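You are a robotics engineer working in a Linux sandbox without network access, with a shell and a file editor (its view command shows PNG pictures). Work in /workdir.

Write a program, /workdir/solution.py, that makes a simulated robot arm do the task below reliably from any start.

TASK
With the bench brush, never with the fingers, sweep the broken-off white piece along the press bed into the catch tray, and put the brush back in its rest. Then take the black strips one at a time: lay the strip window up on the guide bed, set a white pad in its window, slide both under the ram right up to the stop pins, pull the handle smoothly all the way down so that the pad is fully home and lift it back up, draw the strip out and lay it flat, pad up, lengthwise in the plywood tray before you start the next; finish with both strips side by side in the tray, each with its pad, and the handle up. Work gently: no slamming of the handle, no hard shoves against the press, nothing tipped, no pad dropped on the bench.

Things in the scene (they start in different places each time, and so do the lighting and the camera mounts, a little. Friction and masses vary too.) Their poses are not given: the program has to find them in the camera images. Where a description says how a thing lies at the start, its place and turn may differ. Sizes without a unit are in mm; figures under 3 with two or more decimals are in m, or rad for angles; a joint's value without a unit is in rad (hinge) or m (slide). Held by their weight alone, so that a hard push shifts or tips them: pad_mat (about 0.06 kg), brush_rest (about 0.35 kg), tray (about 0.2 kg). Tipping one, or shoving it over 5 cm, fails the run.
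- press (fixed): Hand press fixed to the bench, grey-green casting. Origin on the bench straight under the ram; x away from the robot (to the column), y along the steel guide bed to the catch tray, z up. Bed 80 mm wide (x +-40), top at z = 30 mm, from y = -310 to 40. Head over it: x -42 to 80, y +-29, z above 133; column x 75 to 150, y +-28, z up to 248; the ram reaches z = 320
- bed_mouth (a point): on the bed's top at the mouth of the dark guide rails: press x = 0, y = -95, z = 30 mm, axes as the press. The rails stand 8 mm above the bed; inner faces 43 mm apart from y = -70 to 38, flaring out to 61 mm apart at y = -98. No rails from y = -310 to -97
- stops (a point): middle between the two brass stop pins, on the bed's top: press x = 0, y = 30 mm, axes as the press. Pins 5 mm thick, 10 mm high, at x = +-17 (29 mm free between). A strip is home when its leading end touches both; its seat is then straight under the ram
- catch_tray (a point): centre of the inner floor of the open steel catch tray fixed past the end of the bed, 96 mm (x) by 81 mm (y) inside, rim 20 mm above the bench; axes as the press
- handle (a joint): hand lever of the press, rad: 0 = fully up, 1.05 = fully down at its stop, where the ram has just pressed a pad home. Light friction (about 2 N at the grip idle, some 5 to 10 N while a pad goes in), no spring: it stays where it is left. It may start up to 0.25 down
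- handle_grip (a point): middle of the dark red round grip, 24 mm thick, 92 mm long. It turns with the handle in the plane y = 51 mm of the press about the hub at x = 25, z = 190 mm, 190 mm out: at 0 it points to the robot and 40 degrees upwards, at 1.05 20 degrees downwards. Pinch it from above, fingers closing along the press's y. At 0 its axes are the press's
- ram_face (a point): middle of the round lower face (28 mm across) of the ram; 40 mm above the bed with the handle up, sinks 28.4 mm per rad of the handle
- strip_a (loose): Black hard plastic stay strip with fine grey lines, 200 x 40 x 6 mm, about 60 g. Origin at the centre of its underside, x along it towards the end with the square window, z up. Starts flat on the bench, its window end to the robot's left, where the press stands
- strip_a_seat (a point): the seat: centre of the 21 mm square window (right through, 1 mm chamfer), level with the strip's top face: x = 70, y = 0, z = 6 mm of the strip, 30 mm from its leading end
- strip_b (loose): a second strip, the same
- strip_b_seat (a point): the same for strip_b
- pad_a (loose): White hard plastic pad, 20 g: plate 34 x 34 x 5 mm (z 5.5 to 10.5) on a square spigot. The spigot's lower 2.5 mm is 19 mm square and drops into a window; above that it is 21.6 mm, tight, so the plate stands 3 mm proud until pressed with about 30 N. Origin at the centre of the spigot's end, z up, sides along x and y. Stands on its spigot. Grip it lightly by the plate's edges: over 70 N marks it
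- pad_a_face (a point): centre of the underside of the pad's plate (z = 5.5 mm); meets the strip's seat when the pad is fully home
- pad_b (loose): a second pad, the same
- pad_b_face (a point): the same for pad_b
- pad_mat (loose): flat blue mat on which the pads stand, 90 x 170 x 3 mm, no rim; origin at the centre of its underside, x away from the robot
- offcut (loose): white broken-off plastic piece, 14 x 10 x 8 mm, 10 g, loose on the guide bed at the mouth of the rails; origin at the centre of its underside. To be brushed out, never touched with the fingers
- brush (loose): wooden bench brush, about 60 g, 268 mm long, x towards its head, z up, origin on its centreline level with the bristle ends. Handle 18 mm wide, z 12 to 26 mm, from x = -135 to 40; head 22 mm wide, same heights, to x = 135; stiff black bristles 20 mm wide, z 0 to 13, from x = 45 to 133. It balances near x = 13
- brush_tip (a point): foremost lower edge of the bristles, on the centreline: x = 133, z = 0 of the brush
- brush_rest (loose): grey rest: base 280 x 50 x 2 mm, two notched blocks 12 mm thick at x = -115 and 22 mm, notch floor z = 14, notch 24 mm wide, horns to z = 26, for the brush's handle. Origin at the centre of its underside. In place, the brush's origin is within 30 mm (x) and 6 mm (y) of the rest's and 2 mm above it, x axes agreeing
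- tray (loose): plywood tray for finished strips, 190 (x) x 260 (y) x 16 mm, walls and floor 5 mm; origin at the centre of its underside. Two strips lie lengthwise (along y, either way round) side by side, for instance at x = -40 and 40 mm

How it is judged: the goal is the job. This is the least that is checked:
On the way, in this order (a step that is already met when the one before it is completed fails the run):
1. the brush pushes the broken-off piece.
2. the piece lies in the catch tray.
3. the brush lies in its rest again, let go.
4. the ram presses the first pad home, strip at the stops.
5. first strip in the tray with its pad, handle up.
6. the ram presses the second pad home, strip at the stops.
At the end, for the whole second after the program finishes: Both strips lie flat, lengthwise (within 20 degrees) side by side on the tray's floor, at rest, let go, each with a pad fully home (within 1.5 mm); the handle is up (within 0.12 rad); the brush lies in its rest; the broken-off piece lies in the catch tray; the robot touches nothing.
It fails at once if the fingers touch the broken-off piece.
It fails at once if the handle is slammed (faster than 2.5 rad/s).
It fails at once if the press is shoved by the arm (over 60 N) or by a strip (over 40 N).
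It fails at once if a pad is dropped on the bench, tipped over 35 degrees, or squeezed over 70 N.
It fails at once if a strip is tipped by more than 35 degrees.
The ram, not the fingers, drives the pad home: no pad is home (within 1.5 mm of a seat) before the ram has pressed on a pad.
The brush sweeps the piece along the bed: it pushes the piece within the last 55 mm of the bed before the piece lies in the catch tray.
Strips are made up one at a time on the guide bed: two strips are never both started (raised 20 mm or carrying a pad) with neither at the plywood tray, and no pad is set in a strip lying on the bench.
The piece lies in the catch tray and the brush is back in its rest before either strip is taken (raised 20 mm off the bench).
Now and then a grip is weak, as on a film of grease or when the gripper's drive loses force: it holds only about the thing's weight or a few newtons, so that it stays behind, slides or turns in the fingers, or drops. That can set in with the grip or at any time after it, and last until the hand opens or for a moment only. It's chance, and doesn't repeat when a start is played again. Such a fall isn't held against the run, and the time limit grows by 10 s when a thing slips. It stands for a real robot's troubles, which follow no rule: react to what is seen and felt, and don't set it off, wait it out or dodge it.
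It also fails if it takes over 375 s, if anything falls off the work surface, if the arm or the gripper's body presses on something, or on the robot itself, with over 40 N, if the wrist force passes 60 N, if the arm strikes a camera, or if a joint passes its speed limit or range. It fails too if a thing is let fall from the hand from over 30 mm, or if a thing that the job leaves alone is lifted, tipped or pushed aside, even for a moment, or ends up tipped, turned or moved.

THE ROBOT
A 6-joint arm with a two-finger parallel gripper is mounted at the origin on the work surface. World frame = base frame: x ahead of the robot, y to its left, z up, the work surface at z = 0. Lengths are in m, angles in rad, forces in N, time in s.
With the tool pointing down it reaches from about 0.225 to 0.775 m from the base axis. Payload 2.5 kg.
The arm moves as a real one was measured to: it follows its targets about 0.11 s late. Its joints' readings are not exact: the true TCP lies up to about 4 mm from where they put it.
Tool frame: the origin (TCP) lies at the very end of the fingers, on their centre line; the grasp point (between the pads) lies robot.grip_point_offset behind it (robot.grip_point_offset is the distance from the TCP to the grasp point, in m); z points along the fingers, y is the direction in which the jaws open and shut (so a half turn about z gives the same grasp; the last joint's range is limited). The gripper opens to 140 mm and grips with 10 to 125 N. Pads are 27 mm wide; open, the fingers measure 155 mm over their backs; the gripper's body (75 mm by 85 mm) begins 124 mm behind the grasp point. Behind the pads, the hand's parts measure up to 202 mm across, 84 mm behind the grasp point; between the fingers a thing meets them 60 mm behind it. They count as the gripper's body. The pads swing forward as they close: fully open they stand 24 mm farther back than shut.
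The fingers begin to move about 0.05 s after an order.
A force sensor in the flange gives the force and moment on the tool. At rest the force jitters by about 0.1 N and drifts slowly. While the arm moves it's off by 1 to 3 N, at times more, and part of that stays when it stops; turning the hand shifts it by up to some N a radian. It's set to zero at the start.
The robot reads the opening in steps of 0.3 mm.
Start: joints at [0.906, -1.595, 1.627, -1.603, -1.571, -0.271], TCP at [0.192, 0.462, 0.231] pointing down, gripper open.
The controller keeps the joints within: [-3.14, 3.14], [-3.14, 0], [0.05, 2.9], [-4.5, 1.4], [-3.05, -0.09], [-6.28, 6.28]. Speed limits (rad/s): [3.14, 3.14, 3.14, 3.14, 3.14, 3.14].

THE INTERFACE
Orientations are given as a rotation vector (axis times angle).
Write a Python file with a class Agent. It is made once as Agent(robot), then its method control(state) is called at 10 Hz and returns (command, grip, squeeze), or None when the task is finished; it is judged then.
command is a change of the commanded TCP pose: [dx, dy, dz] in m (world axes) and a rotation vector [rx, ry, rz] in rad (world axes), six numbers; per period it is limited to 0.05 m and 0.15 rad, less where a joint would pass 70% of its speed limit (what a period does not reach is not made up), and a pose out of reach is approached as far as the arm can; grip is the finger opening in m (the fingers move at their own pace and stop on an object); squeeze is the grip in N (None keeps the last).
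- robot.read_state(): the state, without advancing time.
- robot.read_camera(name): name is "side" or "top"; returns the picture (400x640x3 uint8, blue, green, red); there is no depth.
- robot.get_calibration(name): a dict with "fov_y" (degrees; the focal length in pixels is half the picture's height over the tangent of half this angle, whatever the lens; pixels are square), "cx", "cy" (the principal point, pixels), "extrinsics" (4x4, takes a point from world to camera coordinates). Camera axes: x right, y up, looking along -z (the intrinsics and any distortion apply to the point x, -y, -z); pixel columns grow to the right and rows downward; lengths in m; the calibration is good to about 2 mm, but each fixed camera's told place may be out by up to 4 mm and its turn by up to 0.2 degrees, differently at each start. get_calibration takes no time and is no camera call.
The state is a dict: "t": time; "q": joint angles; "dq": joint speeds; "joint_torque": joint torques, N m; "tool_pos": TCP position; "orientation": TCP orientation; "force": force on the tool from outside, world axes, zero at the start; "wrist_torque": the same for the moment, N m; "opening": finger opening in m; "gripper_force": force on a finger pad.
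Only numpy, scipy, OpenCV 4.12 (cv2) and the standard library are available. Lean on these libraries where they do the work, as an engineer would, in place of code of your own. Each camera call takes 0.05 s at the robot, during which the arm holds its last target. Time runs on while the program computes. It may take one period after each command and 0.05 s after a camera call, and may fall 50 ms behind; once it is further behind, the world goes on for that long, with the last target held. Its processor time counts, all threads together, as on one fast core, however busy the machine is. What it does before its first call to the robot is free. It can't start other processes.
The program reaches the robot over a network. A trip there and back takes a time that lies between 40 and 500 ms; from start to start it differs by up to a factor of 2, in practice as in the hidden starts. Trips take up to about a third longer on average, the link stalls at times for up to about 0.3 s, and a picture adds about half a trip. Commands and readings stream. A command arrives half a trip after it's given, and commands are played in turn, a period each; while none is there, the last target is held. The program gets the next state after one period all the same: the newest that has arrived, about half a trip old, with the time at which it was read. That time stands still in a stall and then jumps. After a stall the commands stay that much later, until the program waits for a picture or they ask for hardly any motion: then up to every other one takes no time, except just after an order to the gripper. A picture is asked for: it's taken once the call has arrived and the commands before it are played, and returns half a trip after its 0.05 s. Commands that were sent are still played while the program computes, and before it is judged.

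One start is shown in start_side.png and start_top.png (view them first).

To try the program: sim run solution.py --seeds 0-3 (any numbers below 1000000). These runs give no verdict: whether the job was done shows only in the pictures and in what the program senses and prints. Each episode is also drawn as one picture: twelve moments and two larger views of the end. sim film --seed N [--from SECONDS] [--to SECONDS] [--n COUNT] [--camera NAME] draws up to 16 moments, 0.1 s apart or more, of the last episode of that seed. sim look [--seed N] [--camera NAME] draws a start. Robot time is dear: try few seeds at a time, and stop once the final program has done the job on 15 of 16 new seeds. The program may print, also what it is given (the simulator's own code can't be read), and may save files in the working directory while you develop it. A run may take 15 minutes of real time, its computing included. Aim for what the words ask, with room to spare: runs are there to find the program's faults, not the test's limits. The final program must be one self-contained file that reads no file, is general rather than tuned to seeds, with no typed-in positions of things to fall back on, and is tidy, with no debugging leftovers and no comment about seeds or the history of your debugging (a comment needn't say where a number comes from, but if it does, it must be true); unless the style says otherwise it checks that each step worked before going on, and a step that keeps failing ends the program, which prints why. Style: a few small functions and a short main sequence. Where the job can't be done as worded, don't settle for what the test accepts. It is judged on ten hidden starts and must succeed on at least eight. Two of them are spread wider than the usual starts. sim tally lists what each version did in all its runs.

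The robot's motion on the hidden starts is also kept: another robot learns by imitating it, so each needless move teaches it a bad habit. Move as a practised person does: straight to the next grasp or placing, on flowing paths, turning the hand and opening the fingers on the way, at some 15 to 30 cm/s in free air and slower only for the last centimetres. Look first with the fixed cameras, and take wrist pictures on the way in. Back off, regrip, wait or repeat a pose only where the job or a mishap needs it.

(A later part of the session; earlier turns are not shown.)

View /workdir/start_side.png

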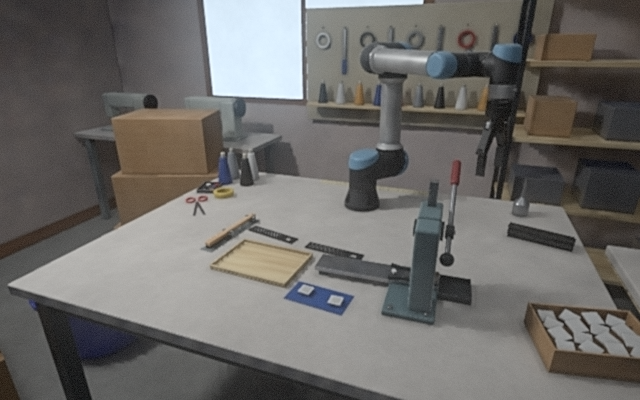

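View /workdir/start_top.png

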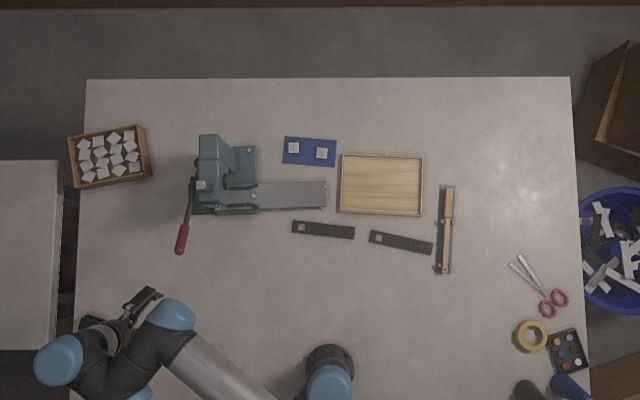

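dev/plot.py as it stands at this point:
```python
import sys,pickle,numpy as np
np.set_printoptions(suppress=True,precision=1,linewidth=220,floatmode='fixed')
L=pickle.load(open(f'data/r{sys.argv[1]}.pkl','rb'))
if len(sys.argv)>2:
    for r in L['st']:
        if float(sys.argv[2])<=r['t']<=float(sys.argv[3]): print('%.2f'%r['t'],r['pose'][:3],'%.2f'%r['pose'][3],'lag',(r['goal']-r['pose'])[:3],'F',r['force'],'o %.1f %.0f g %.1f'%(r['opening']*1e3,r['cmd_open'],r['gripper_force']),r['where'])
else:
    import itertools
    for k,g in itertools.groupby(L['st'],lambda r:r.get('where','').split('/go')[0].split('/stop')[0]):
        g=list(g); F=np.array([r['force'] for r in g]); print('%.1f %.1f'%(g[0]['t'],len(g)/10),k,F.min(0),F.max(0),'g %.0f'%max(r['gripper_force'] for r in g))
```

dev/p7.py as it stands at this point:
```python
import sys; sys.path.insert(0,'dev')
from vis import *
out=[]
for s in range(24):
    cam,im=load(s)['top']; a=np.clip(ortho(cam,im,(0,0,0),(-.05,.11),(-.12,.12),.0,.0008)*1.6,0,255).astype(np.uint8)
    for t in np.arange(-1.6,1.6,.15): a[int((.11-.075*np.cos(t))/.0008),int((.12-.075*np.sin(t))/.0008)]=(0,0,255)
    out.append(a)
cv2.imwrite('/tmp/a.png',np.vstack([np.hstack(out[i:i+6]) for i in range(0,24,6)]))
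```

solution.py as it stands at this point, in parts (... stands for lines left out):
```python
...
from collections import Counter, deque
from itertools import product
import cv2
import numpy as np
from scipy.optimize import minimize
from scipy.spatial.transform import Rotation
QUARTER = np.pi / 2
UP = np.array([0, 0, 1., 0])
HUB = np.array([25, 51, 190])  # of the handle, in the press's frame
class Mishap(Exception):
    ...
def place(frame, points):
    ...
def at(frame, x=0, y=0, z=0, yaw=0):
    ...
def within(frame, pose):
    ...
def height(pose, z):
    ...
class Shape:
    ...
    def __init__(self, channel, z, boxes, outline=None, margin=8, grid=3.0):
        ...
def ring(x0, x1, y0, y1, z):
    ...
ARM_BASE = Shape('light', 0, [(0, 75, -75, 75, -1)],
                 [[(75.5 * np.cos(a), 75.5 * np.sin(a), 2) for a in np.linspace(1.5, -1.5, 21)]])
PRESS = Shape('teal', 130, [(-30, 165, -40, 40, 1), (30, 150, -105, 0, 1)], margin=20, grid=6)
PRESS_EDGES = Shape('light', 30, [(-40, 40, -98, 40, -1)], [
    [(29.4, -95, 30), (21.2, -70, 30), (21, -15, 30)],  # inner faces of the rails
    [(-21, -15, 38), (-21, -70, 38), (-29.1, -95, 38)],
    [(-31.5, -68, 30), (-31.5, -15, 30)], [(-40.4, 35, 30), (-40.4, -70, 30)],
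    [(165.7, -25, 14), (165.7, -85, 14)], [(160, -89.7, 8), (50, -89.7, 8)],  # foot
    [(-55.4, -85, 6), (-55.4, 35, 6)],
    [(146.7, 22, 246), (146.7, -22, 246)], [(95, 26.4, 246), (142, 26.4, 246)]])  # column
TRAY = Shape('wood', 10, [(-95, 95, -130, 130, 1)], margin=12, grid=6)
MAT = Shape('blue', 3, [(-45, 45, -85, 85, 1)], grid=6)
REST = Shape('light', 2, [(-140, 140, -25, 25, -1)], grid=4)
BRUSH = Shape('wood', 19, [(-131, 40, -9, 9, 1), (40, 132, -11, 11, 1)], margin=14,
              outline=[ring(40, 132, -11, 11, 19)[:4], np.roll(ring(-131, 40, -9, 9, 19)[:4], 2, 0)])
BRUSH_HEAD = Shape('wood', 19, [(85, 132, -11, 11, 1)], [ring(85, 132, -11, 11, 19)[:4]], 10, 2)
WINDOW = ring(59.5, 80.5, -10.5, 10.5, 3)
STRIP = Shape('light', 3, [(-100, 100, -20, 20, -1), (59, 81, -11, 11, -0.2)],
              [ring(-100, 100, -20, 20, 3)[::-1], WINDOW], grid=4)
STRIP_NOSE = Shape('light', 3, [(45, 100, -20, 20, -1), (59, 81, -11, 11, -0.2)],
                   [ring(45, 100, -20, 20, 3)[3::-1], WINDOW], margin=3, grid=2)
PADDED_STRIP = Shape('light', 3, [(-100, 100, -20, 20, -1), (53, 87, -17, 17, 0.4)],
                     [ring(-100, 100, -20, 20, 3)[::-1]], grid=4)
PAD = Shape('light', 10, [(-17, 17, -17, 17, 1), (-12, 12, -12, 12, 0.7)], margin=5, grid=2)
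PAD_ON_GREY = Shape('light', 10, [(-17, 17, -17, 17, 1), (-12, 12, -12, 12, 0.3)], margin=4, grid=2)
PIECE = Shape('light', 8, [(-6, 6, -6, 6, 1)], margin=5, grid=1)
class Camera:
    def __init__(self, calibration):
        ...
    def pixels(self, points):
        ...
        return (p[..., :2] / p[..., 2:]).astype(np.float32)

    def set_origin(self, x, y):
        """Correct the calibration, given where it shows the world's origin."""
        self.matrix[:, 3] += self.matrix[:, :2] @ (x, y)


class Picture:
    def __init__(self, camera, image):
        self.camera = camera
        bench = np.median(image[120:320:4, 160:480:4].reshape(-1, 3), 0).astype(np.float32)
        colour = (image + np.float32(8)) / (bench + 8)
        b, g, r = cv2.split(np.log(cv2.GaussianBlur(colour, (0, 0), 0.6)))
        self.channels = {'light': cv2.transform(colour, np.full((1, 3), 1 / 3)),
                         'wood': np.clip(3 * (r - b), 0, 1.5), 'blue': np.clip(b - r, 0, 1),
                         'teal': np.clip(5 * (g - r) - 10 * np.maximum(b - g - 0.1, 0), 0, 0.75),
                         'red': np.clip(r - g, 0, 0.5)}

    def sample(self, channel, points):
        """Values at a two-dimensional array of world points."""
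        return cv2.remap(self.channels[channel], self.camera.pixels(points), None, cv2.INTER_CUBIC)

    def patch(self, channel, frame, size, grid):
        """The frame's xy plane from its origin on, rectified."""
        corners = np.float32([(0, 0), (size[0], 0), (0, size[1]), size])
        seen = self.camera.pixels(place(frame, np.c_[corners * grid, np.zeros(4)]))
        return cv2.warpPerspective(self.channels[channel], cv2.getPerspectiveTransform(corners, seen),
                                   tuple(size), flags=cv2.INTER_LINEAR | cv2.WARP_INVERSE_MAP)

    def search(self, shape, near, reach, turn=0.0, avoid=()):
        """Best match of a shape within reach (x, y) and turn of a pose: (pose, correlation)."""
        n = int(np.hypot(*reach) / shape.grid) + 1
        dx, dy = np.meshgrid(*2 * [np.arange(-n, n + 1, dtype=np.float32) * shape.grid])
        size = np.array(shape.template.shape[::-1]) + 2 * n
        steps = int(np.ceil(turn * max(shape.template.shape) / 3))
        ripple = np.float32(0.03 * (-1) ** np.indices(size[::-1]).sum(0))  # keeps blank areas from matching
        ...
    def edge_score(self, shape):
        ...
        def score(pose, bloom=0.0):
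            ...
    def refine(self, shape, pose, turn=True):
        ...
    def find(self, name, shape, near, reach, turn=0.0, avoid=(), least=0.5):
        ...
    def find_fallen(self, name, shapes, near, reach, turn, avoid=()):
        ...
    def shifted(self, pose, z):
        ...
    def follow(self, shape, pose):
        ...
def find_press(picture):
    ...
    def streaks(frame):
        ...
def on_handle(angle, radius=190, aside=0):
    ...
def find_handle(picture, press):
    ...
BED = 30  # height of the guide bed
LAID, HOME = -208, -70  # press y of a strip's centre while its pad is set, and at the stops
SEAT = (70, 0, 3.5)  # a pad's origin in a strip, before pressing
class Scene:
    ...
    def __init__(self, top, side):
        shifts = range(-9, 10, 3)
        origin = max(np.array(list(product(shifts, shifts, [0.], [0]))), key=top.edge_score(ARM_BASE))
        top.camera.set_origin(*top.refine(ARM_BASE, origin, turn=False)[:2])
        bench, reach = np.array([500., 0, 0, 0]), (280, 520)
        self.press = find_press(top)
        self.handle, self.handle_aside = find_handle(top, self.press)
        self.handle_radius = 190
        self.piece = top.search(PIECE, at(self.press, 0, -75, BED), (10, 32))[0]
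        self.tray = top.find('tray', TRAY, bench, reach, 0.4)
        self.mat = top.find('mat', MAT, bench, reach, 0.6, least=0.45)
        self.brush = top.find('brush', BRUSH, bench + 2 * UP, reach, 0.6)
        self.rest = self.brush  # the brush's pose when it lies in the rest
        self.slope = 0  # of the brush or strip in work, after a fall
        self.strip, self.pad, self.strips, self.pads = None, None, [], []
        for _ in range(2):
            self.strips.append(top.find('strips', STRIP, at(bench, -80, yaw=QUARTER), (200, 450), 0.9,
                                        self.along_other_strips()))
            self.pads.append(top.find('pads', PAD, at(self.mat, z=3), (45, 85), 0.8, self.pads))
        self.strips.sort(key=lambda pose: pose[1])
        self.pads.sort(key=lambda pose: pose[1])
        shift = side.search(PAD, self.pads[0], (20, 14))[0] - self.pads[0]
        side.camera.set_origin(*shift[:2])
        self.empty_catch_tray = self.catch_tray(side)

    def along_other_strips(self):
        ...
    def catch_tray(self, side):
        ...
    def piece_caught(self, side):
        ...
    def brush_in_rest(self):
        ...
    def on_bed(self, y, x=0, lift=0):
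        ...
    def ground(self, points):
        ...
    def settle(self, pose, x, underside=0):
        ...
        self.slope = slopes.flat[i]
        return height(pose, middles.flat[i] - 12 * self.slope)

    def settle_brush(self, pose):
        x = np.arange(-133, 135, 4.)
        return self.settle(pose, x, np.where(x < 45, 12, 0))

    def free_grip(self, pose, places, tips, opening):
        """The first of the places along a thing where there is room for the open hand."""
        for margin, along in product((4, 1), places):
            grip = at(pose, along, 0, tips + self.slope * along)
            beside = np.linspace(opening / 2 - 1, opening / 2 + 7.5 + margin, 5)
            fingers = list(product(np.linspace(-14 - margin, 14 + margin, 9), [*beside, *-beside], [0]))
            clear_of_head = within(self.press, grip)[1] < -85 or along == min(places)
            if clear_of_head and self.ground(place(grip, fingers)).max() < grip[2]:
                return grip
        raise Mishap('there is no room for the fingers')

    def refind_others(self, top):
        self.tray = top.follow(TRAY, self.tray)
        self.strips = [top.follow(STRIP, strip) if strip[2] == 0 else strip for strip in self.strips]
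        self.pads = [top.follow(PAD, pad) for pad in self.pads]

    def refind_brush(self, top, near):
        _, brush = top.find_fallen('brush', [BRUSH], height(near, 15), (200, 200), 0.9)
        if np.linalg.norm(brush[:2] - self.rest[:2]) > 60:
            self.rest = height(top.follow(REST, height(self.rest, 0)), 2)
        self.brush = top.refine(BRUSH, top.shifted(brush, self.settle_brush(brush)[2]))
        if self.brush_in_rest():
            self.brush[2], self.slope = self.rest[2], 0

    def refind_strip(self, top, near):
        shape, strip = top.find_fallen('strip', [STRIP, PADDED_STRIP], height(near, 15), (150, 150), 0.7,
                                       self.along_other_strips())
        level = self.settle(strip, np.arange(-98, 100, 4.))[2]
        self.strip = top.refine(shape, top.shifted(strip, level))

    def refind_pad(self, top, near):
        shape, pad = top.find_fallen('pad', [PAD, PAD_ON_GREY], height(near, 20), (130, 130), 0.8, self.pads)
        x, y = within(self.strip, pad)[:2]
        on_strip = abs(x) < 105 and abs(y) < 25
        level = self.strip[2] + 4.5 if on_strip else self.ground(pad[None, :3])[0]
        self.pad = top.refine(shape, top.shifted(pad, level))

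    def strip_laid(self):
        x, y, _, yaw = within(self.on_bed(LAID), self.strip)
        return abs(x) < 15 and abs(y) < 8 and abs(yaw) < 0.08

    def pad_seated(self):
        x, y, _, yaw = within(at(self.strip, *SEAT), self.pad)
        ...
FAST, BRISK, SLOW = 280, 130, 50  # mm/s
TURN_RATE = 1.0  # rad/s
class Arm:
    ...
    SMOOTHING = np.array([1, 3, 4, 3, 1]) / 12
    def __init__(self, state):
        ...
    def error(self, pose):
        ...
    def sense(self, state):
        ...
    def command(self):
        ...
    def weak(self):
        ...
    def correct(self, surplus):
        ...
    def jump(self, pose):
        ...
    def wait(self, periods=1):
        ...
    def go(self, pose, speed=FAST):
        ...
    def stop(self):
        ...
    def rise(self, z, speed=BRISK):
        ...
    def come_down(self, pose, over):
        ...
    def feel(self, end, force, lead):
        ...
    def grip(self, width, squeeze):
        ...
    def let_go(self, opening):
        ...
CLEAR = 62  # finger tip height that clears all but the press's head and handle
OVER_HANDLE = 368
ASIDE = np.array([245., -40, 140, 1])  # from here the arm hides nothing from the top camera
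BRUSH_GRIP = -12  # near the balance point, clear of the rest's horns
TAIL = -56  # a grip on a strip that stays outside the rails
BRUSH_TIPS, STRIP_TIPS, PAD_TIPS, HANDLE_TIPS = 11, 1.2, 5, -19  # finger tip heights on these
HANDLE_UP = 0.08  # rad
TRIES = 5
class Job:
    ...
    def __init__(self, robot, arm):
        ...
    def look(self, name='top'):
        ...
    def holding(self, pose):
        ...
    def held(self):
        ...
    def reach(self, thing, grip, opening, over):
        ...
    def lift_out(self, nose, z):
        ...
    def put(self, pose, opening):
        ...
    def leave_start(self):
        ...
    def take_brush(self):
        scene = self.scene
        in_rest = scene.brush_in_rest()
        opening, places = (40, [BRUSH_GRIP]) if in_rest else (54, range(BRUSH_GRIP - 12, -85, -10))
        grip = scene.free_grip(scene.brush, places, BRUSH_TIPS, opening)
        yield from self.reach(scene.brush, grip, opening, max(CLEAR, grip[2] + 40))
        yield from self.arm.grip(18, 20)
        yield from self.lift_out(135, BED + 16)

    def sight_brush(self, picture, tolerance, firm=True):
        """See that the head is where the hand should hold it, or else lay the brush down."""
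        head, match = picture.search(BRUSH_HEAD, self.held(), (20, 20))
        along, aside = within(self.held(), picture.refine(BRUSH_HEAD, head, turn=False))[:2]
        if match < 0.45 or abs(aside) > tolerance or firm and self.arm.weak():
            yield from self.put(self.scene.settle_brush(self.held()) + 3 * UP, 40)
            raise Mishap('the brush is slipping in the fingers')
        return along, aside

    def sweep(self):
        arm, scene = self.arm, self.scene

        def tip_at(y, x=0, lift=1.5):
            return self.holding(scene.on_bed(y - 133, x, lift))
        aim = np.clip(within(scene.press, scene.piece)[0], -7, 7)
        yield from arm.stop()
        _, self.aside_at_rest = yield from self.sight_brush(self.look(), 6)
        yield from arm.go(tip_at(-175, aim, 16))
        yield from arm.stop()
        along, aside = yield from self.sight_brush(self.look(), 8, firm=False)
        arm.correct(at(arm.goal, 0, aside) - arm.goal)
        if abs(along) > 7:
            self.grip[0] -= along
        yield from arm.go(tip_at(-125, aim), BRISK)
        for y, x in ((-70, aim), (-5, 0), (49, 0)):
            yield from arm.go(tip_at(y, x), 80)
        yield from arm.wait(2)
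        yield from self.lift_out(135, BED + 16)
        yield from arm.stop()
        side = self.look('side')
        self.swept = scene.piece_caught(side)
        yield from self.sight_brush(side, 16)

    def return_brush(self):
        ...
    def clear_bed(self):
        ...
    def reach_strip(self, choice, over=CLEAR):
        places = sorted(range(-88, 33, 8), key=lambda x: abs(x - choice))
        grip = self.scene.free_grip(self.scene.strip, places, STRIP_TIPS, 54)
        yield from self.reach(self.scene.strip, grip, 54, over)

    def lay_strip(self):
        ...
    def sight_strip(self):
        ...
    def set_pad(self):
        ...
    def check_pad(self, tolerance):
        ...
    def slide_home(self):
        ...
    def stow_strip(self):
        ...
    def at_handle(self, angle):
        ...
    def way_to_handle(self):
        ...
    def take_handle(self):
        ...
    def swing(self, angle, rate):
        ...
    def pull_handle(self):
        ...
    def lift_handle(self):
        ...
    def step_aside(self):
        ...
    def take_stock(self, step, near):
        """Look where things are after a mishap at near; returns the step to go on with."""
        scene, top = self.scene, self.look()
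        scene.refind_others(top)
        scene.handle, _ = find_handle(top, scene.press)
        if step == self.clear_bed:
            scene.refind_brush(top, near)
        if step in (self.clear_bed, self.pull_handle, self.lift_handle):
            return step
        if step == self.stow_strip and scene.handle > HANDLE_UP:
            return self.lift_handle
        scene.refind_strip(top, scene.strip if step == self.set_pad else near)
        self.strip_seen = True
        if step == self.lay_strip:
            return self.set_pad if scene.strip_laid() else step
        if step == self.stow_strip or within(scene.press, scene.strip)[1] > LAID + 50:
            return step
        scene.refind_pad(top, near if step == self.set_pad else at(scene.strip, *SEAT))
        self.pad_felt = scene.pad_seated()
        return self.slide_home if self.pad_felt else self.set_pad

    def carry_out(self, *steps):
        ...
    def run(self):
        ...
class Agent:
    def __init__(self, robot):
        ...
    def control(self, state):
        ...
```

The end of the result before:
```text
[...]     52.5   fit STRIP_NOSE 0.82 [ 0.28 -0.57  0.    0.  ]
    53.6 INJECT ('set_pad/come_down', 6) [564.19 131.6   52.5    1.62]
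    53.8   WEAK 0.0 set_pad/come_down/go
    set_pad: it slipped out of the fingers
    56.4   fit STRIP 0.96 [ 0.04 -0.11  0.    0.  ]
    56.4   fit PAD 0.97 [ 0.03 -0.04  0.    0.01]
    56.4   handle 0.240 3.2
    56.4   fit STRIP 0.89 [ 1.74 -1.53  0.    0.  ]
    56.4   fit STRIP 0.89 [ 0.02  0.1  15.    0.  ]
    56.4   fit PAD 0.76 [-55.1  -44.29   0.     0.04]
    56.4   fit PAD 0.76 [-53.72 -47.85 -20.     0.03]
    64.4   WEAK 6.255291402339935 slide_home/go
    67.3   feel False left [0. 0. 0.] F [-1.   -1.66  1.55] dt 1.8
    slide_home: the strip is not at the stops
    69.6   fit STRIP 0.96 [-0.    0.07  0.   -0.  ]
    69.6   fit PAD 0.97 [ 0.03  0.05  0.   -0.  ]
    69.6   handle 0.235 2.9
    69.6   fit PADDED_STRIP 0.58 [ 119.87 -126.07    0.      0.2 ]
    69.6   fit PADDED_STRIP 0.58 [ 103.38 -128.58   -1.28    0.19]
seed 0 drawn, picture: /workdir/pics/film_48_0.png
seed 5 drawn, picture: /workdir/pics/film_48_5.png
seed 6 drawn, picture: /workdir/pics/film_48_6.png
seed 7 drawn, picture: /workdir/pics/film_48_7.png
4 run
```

```bash
cd /workdir; cat > dev/multi.py <<'E'
import sys,pickle,numpy as np,cv2
o=[]
for a in sys.argv[1:]:
    s,t=a.split(':'); L=pickle.load(open(f'data/r{s}.pkl','rb')); p=min(L['pics'],key=lambda p:abs(p[0]-float(t)))
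    im=cv2.resize(p[2][100:290,180:490] if p[1]=='top' else p[2][160:350,190:500],None,fx=2.1,fy=2.1,interpolation=cv2.INTER_CUBIC); im=cv2.convertScaleAbs(im,alpha=1.3); cv2.putText(im,a,(5,15),0,.5,(0,255,255)); o.append(im)
while len(o)%3: o.append(o[0]*0)
cv2.imwrite('/tmp/a.png',np.vstack([np.hstack(o[i:i+3]) for i in range(0,len(o),3)]))
E
for s in 0 5 6 7; do cp data/r$s.pkl data/rA$s.pkl; done; python3 dev/multi.py 0:29.3 0:59.5 0:75.7 5:10.4 6:17.7 6:26.7 7:19.9 7:56.4 7:69.6; python3 dev/plot.py 6 22.5 24.5 | cut -c1-130
```

View /tmp/a.png

```text
22.57 [ 453.7 -368.9   80.8] 0.25 lag [-15.1 -89.3 -52.8] F [ 1.1 -1.4 -0.8] o 17.6 0 g 21.9 clear_bed/return_brush/put/come_down/
22.68 [ 448.9 -397.7   80.7] 0.16 lag [-10.3 -60.5 -57.7] F [ 1.1 -0.9 -1.4] o 17.6 0 g 21.9 clear_bed/return_brush/put/come_down/
22.78 [ 444.5 -424.2   79.1] 0.08 lag [ -5.9 -34.0 -61.1] F [ 2.1 -3.0  1.1] o 17.6 0 g 21.9 clear_bed/return_brush/put/come_down/
22.88 [ 441.5 -441.6   74.4] 0.03 lag [ -2.9 -16.6 -56.4] F [ 1.0 -2.9  0.7] o 17.6 0 g 21.9 clear_bed/return_brush/put/stop
22.98 [ 439.5 -452.9   64.3] -0.01 lag [ -0.9  -5.3 -46.3] F [ 1.7 -2.6  0.4] o 17.6 0 g 21.9 clear_bed/return_brush/put/stop
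23.07 [ 438.8 -457.1   51.6] -0.02 lag [ -0.2  -1.2 -33.6] F [ 0.6 -3.8 -0.6] o 17.6 0 g 21.9 clear_bed/return_brush/put/stop
23.18 [ 438.5 -458.1   37.0] -0.02 lag [  0.0  -0.1 -19.0] F [ 1.7 -4.0  0.5] o 16.9 0 g 19.8 clear_bed/return_brush/put/stop
23.27 [ 438.6 -458.2   28.0] -0.02 lag [  0.0  -0.1 -10.0] F [ 2.3 -3.2  0.1] o 16.9 0 g 19.9 clear_bed/return_brush/put/stop
23.38 [ 438.6 -458.2   21.7] -0.02 lag [-0.1  0.0 -3.7] F [-0.8 -0.9 23.0] o 16.9 40 g 22.3 clear_bed/return_brush/put/let_go
23.48 [ 438.9 -458.7   21.0] -0.02 lag [-0.3  0.5 -3.0] F [-5.9  7.0 31.1] o 16.9 40 g 23.4 clear_bed/return_brush/put/let_go
23.57 [ 439.0 -458.8   20.7] -0.02 lag [-0.4  0.6 -2.7] F [-8.5  9.9 38.9] o 16.9 54 g 24.4 step_aside/let_go
24.00 [ 438.6 -458.2   18.0] -0.02 lag [ 0.0  0.0 -0.0] F [ 1.3 -2.5 -0.2] o 40.0 54 g 0.0 step_aside/let_go
24.12 [ 438.6 -458.2   18.0] -0.02 lag [ 0.0  0.0 18.0] F [ 1.1 -2.9  0.1] o 42.4 54 g 0.0 step_aside/rise/go
24.21 [ 438.6 -458.2   18.0] -0.02 lag [ 0.0  0.0 36.0] F [ 1.3 -3.0 -0.3] o 53.9 54 g 0.0 step_aside/rise/go
24.32 [ 438.6 -458.2   18.1] -0.02 lag [ 0.0 -0.0 53.9] F [ 1.4 -2.7 -0.3] o 53.9 54 g 0.0 step_aside/rise/go
24.40 [ 438.5 -458.2   18.9] -0.02 lag [ 0.0 -0.1 71.1] F [ 1.9 -3.3 -0.3] o 53.9 54 g 0.0 step_aside/rise/go
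```

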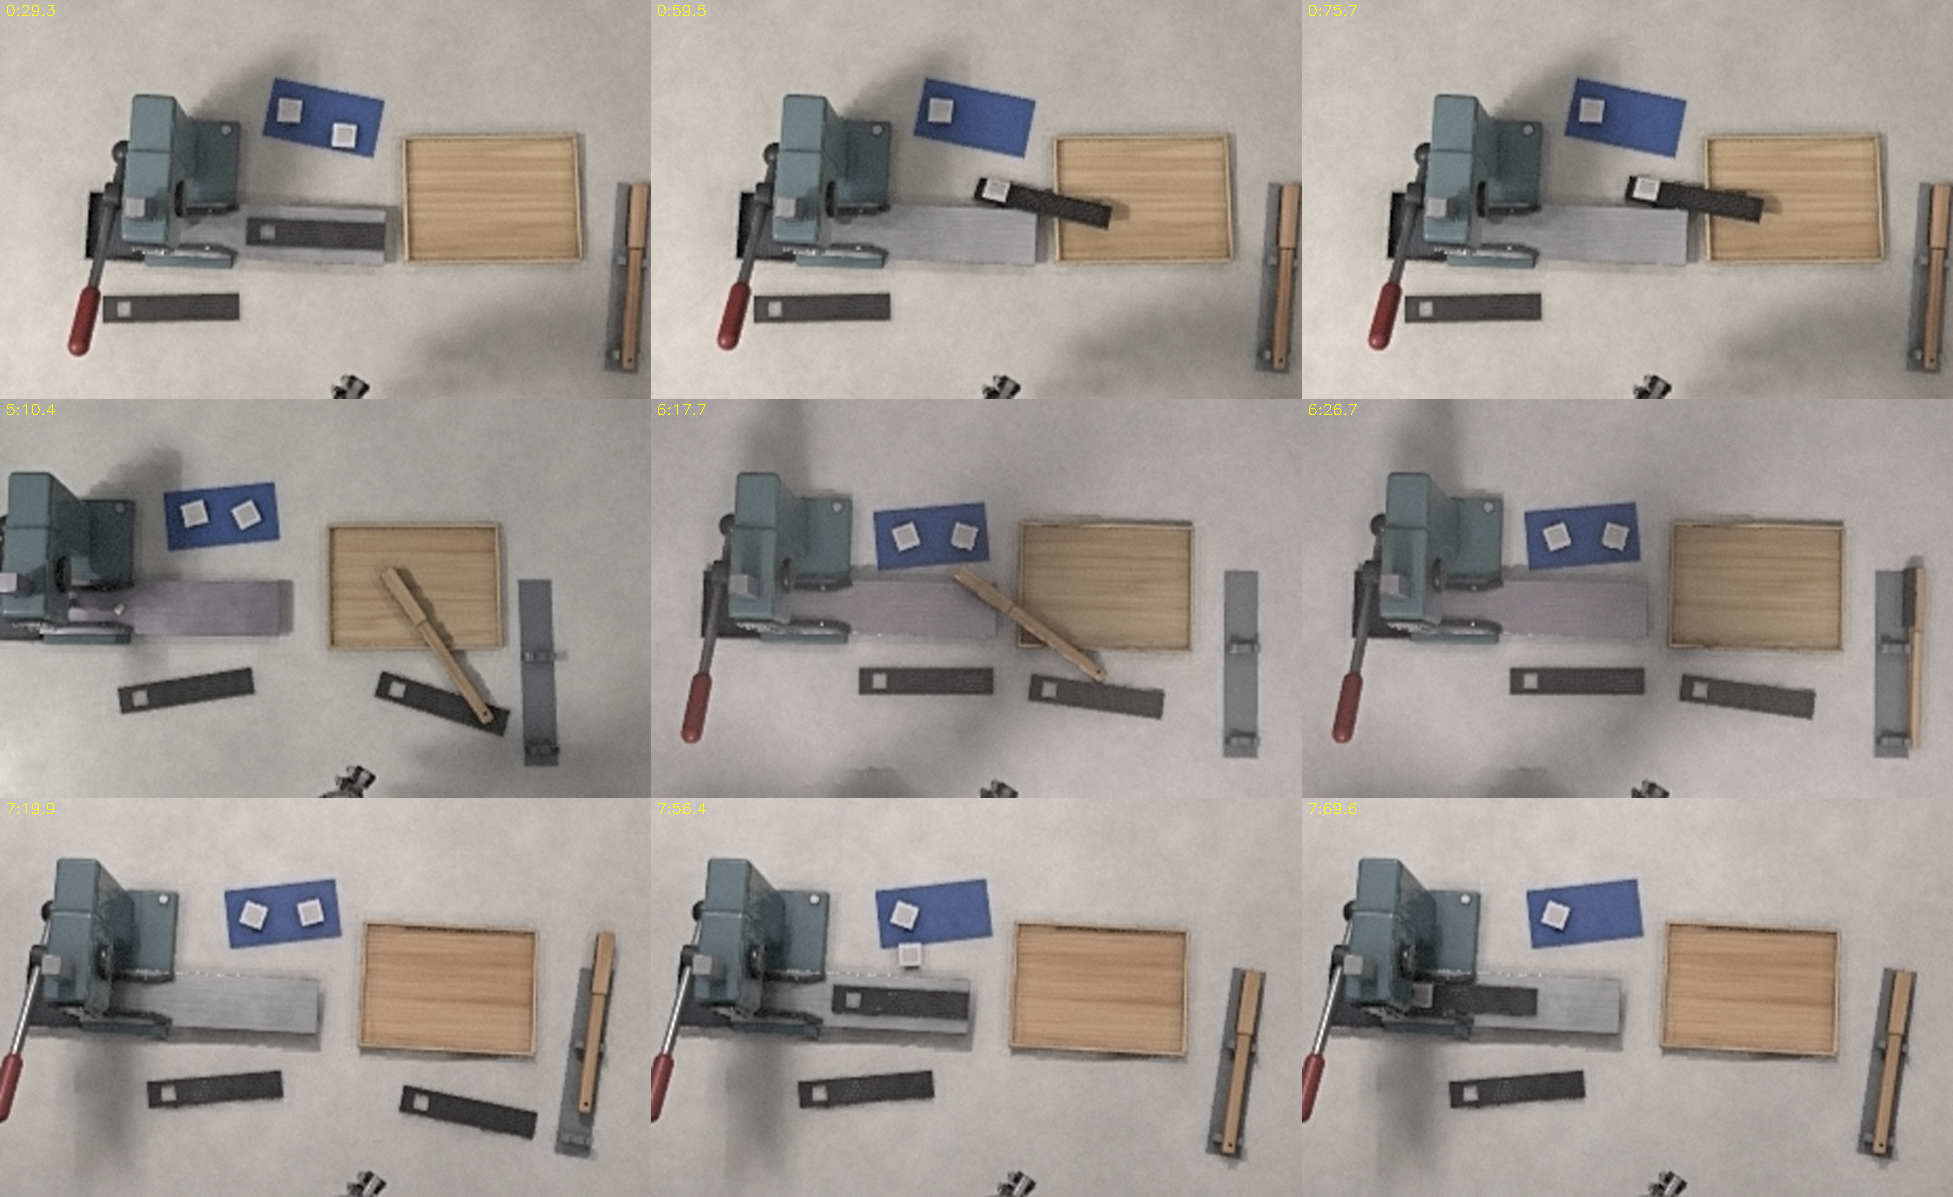

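```bash
cd /workdir; cat > dev/v4.py <<'E'
import sys,pickle; sys.path.insert(0,'.')
from solution import *
o=[]
for s,t in [('A5',10.4),('A6',17.7),('A7',69.6),('A6',26.7)]:
    L=pickle.load(open(f'data/r{s}.pkl','rb')); p=min(L['pics'],key=lambda p:abs(p[0]-t)); f=L['pics'][0]
    a,b=[np.log(cv2.GaussianBlur(x[2]+np.float32(8),(0,0),.6)) for x in(p,f)]; d=a-b; d-=np.median(d[120:320,160:480],(0,1))
    o.append(np.hstack([x[100:290,180:490] for x in (128+200*d.mean(2),128+400*(d[...,2]-d[...,0]),128+800*(d[...,2]-d[...,1]))]))
cv2.imwrite('/tmp/a.png',cv2.resize(np.vstack(o).clip(0,255).astype(np.uint8),None,fx=2,fy=2,interpolation=cv2.INTER_CUBIC))
E
python3 dev/v4.py
```

View /tmp/a.png

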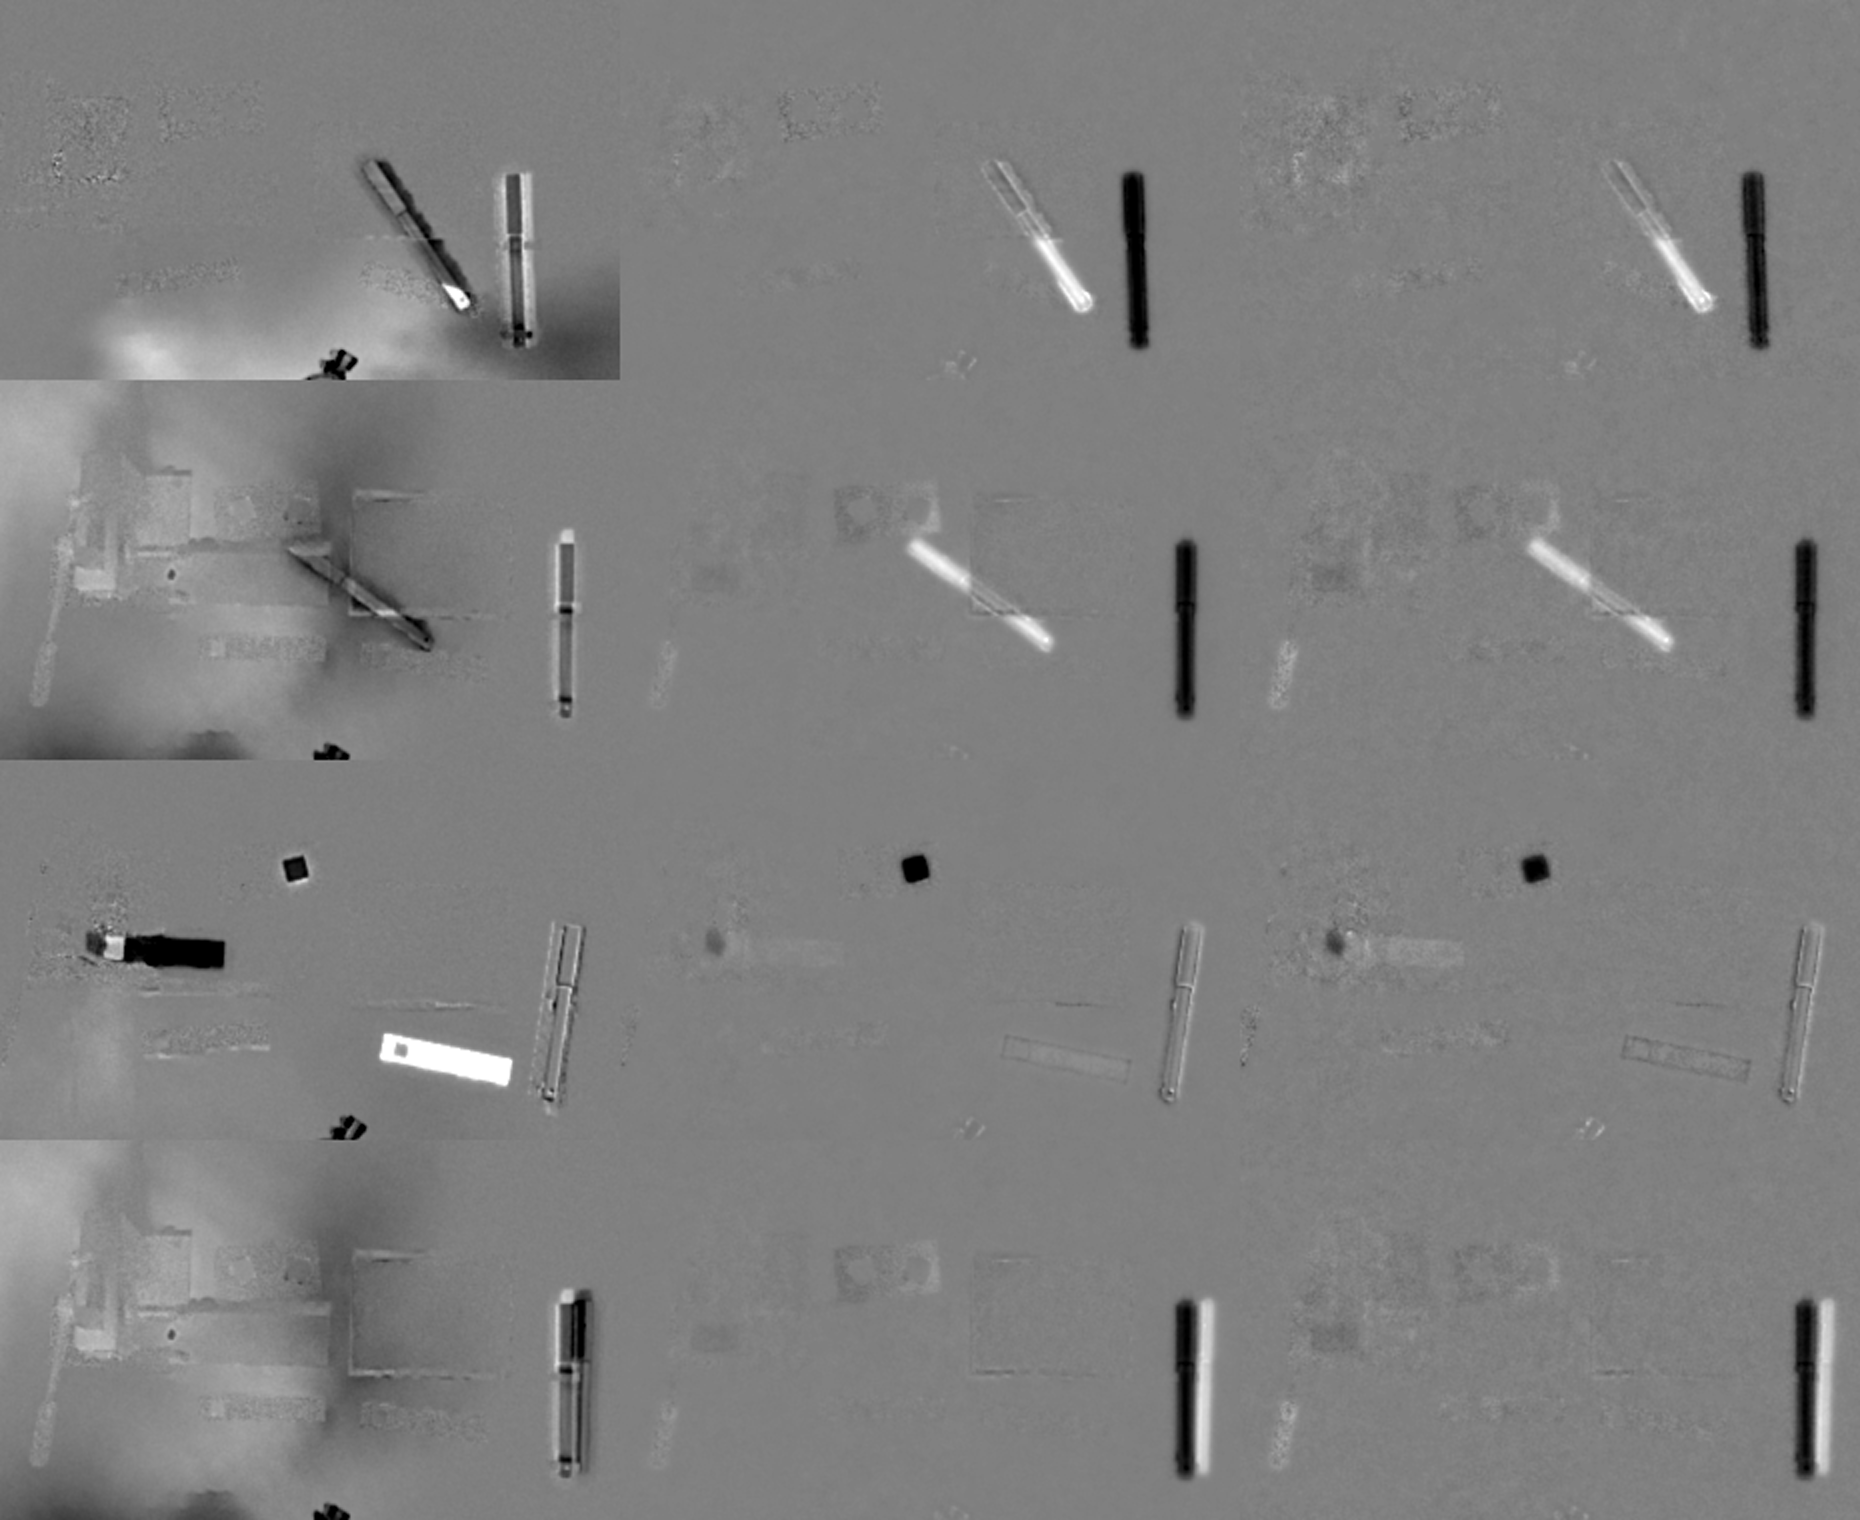

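```bash
cd /workdir; python3 - <<'E'
s=open('solution.py').read()
def rep(a,b):
    global s
    assert a in s,a
    s=s.replace(a,b)
rep("REST = Shape('light', 2, [(-140, 140, -25, 25, -1)], grid=4)","REST = Shape('light', 2, [(-140, 140, -25, 25, -1)], [ring(-140, 140, -25, 25, 2)[::-1]], grid=4)")
a=s.index("class Picture:");b=s.index("    def sample(")
s=s[:a]+'''class Picture:
    """Colour channels of an image, taken relative to the bench's colour or to a background."""

    def __init__(self, camera, image, background=None):
        self.camera, self.image = camera, image
        colour = image + np.float32(8)
        if background is not None:
            colour /= background + np.float32(8)
        colour /= np.median(colour[120:320:4, 160:480:4].reshape(-1, 3), 0)
        b, g, r = cv2.split(np.log(cv2.GaussianBlur(colour, (0, 0), 0.6)))
        wood = 3 * (r - b) if background is None else np.minimum(7 * (abs(r - b) + abs(r - g)) - 0.1, 1)
        self.channels = {'light': cv2.transform(colour, np.full((1, 3), 1 / 3)),
                         'wood': np.clip(wood, 0, 1.5), 'blue': np.clip(b - r, 0, 1),
                         'teal': np.clip(5 * (g - r) - 10 * np.maximum(b - g - 0.1, 0), 0, 0.75),
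                         'red': np.clip(r - g, 0, 0.5)}

    def without(self, outlines):
        """The image with the things inside the outlines painted out."""
        mask = np.zeros(self.image.shape[:2], np.uint8)
        cv2.fillPoly(mask, [self.camera.pixels(line).round().astype(np.int32) for line in outlines], 1)
        return cv2.inpaint(self.image, mask, 2, cv2.INPAINT_TELEA)

'''+s[b:]
rep("""        shift = side.search""","""        self.background = top.without([place(self.brush, ring(-145, 145, -21, 21, 19))]
                                      + [place(strip, ring(-107, 107, -27, 27, 3)) for strip in self.strips]
                                      + [place(pad, ring(-23, 23, -23, 23, 8)) for pad in self.pads])
        shift = side.search""")
rep("""        self.tray = top.follow(TRAY, self.tray)
        self.strips""","""        self.tray = top.follow(TRAY, self.tray)
        self.rest = height(top.follow(REST, height(self.rest, 0)), 2)
        self.strips""") if 0 else None
rep("""    def refind_brush(self, top, near):
        _, brush = top.find_fallen(""","""    def refind_brush(self, top, change, near):
        _, brush = change.find_fallen(""")
rep("self.brush = top.refine(BRUSH, top.shifted(","self.brush = change.refine(BRUSH, change.shifted(")
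a=s.index("    def refind_strip");b=s.index("    def strip_laid")
s=s[:a]+s[a:b].replace("top","change")+s[b:]
rep("""        scene.refind_others(top)
""","""        change = Picture(top.camera, top.image, scene.background)
        scene.refind_others(top)
""")
rep("scene.refind_brush(top, near)","scene.refind_brush(top, change, near)");rep("scene.refind_strip(top,","scene.refind_strip(change,");rep("scene.refind_pad(top,","scene.refind_pad(change,")
rep("def free_grip(self, pose, places, tips, opening):","def free_grip(self, pose, places, tips, width, opening):")
rep("np.linspace(opening / 2 - 1, opening / 2 + 7.5 + margin, 5)","np.linspace(width / 2 + 4, opening / 2 + 7.5 + margin, 6)")
rep("BRUSH_TIPS, opening)","BRUSH_TIPS, 18, opening)");rep("STRIP_TIPS, 54)","STRIP_TIPS, 40, 54)")
rep("(54, range(BRUSH_GRIP - 12, -85, -10))","(54, range(BRUSH_GRIP - 12, -105, -10))")
rep("self.held(), (20, 20))","self.held(), (45, 20))")
rep("if match < 0.45 or abs(aside) > tolerance or firm","if match < 0.45 or abs(along) > 14 or abs(aside) > tolerance or firm")
rep("        return along, aside\n","        return aside\n");rep("_, self.aside_at_rest = yield","self.aside_at_rest = yield");rep("along, aside = yield from self.sight_brush","aside = yield from self.sight_brush")
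rep("""        if abs(along) > 7:
            self.grip[0] -= along
""","")
rep("or else lay the brush down.","or else lay the brush down.\n\n        Returns how far to the side the head is.\n        ")
open('solution.py','w').write(s)
w=open('dev/wrap.py').read()
open('dev/wrap.py','w').write(w)
E
cat > dev/v5.py <<'E'
import sys,pickle,copy; sys.path.insert(0,'.')
from solution import *
np.set_printoptions(suppress=True,precision=2)
def setup(s):
    L=pickle.load(open(f'data/r{s}.pkl','rb')); P=[]
    for p in L['pics'][:2]:
        c=Camera.__new__(Camera); c.matrix=p[3].copy(); P.append(Picture(c,p[2]))
    return L,P[0].camera,Scene(*P)
o=[]
for s,t,k in [('A5',10.4,'b'),('A6',17.7,'b'),('A7',19.9,'b'),('A6',26.7,'b'),('A7',69.6,'s'),('A0',59.5,'s'),('A7',56.4,'p'),('A0',29.3,'p'),('2',23.3,'s')]:
    L,cam,sc=setup(s); p=min(L['pics'],key=lambda p:abs(p[0]-t)); old=pickle.loads(p[5]); sc.strips,sc.pads,sc.strip=old['strips'],old['pads'],old['strip']
    near=[r for r in L['st'] if r['t']<t and 'step_aside' not in r['where'] and r['t']<t-1][-1]['pose']
    top=Picture(cam,p[2]); ch=Picture(cam,p[2],sc.background)
    if k=='b': r0=sc.rest; sc.refind_brush(top,ch,near); q=sc.brush; R=ring(-135,135,-10,10,22); print(within(r0,sc.rest),ch.search(BRUSH,q,(6,6))[1])
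    if k=='s': sc.refind_strip(ch,near); q=sc.strip; R=ring(-100,100,-20,20,6);print(within(sc.press,q),ch.search(PADDED_STRIP,q,(6,6))[1])
    if k=='p': sc.refind_strip(ch,sc.strip); sc.refind_pad(ch,near); q=sc.pad; R=ring(-17,17,-17,17,10);print(within(sc.press,sc.strip),[ch.search(S,q,(6,6))[1] for S in(PAD,PAD_ON_GREY)])
    im=cv2.resize(p[2][100:290,180:490],None,fx=2,fy=2,interpolation=cv2.INTER_CUBIC); cv2.polylines(im,[((cam.pixels(place(q,R))-(180,100))*2+.5).round().astype(np.int32)],0,(0,255,0)); o.append(im)
cv2.imwrite('/tmp/a.png',np.vstack([np.hstack(o[i:i+3]) for i in range(0,len(o),3)]))
for s in ['A0',1,2,3,4,'A6','A7']:
    L,cam,sc=setup(s); p=[p for p in L['pics'] if p[4]=='sweep' and p[1]=='top'][-1]; top=Picture(cam,p[2]); print(s,within(sc.rest,top.follow(REST,height(sc.rest,0))))
E
python3 dev/v5.py
```

View /tmp/a.png

```text
[0. 0. 0. 0.] 0.7929503
[-5.4   0.54  0.    0.01] 0.5986422
[0. 0. 0. 0.] 0.62053716
[0. 0. 0. 0.] 0.876394
[  -0.49 -115.86   30.      1.56] 0.38710156
[  51.07 -319.12   13.07    1.39] 0.825788
[   0.42 -207.2    30.      1.57] [np.float32(0.5269732), np.float32(0.5708878)]
[  -0.8  -207.14   30.      1.57] [np.float32(0.9791124), np.float32(0.8200952)]
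[-113.   -533.78    0.      1.42] 0.7551953
A0 [ 0.  0. -2.  0.]
1 [-1.36  0.56 -2.    0.  ]
2 [-5.3   0.28 -2.    0.  ]
3 [-1.17  1.33 -2.    0.  ]
4 [-3.97  0.83 -2.   -0.  ]
A6 [-5.48  0.52 -2.    0.01]
A7 [ 2.52 -0.76 -2.   -0.01]
```

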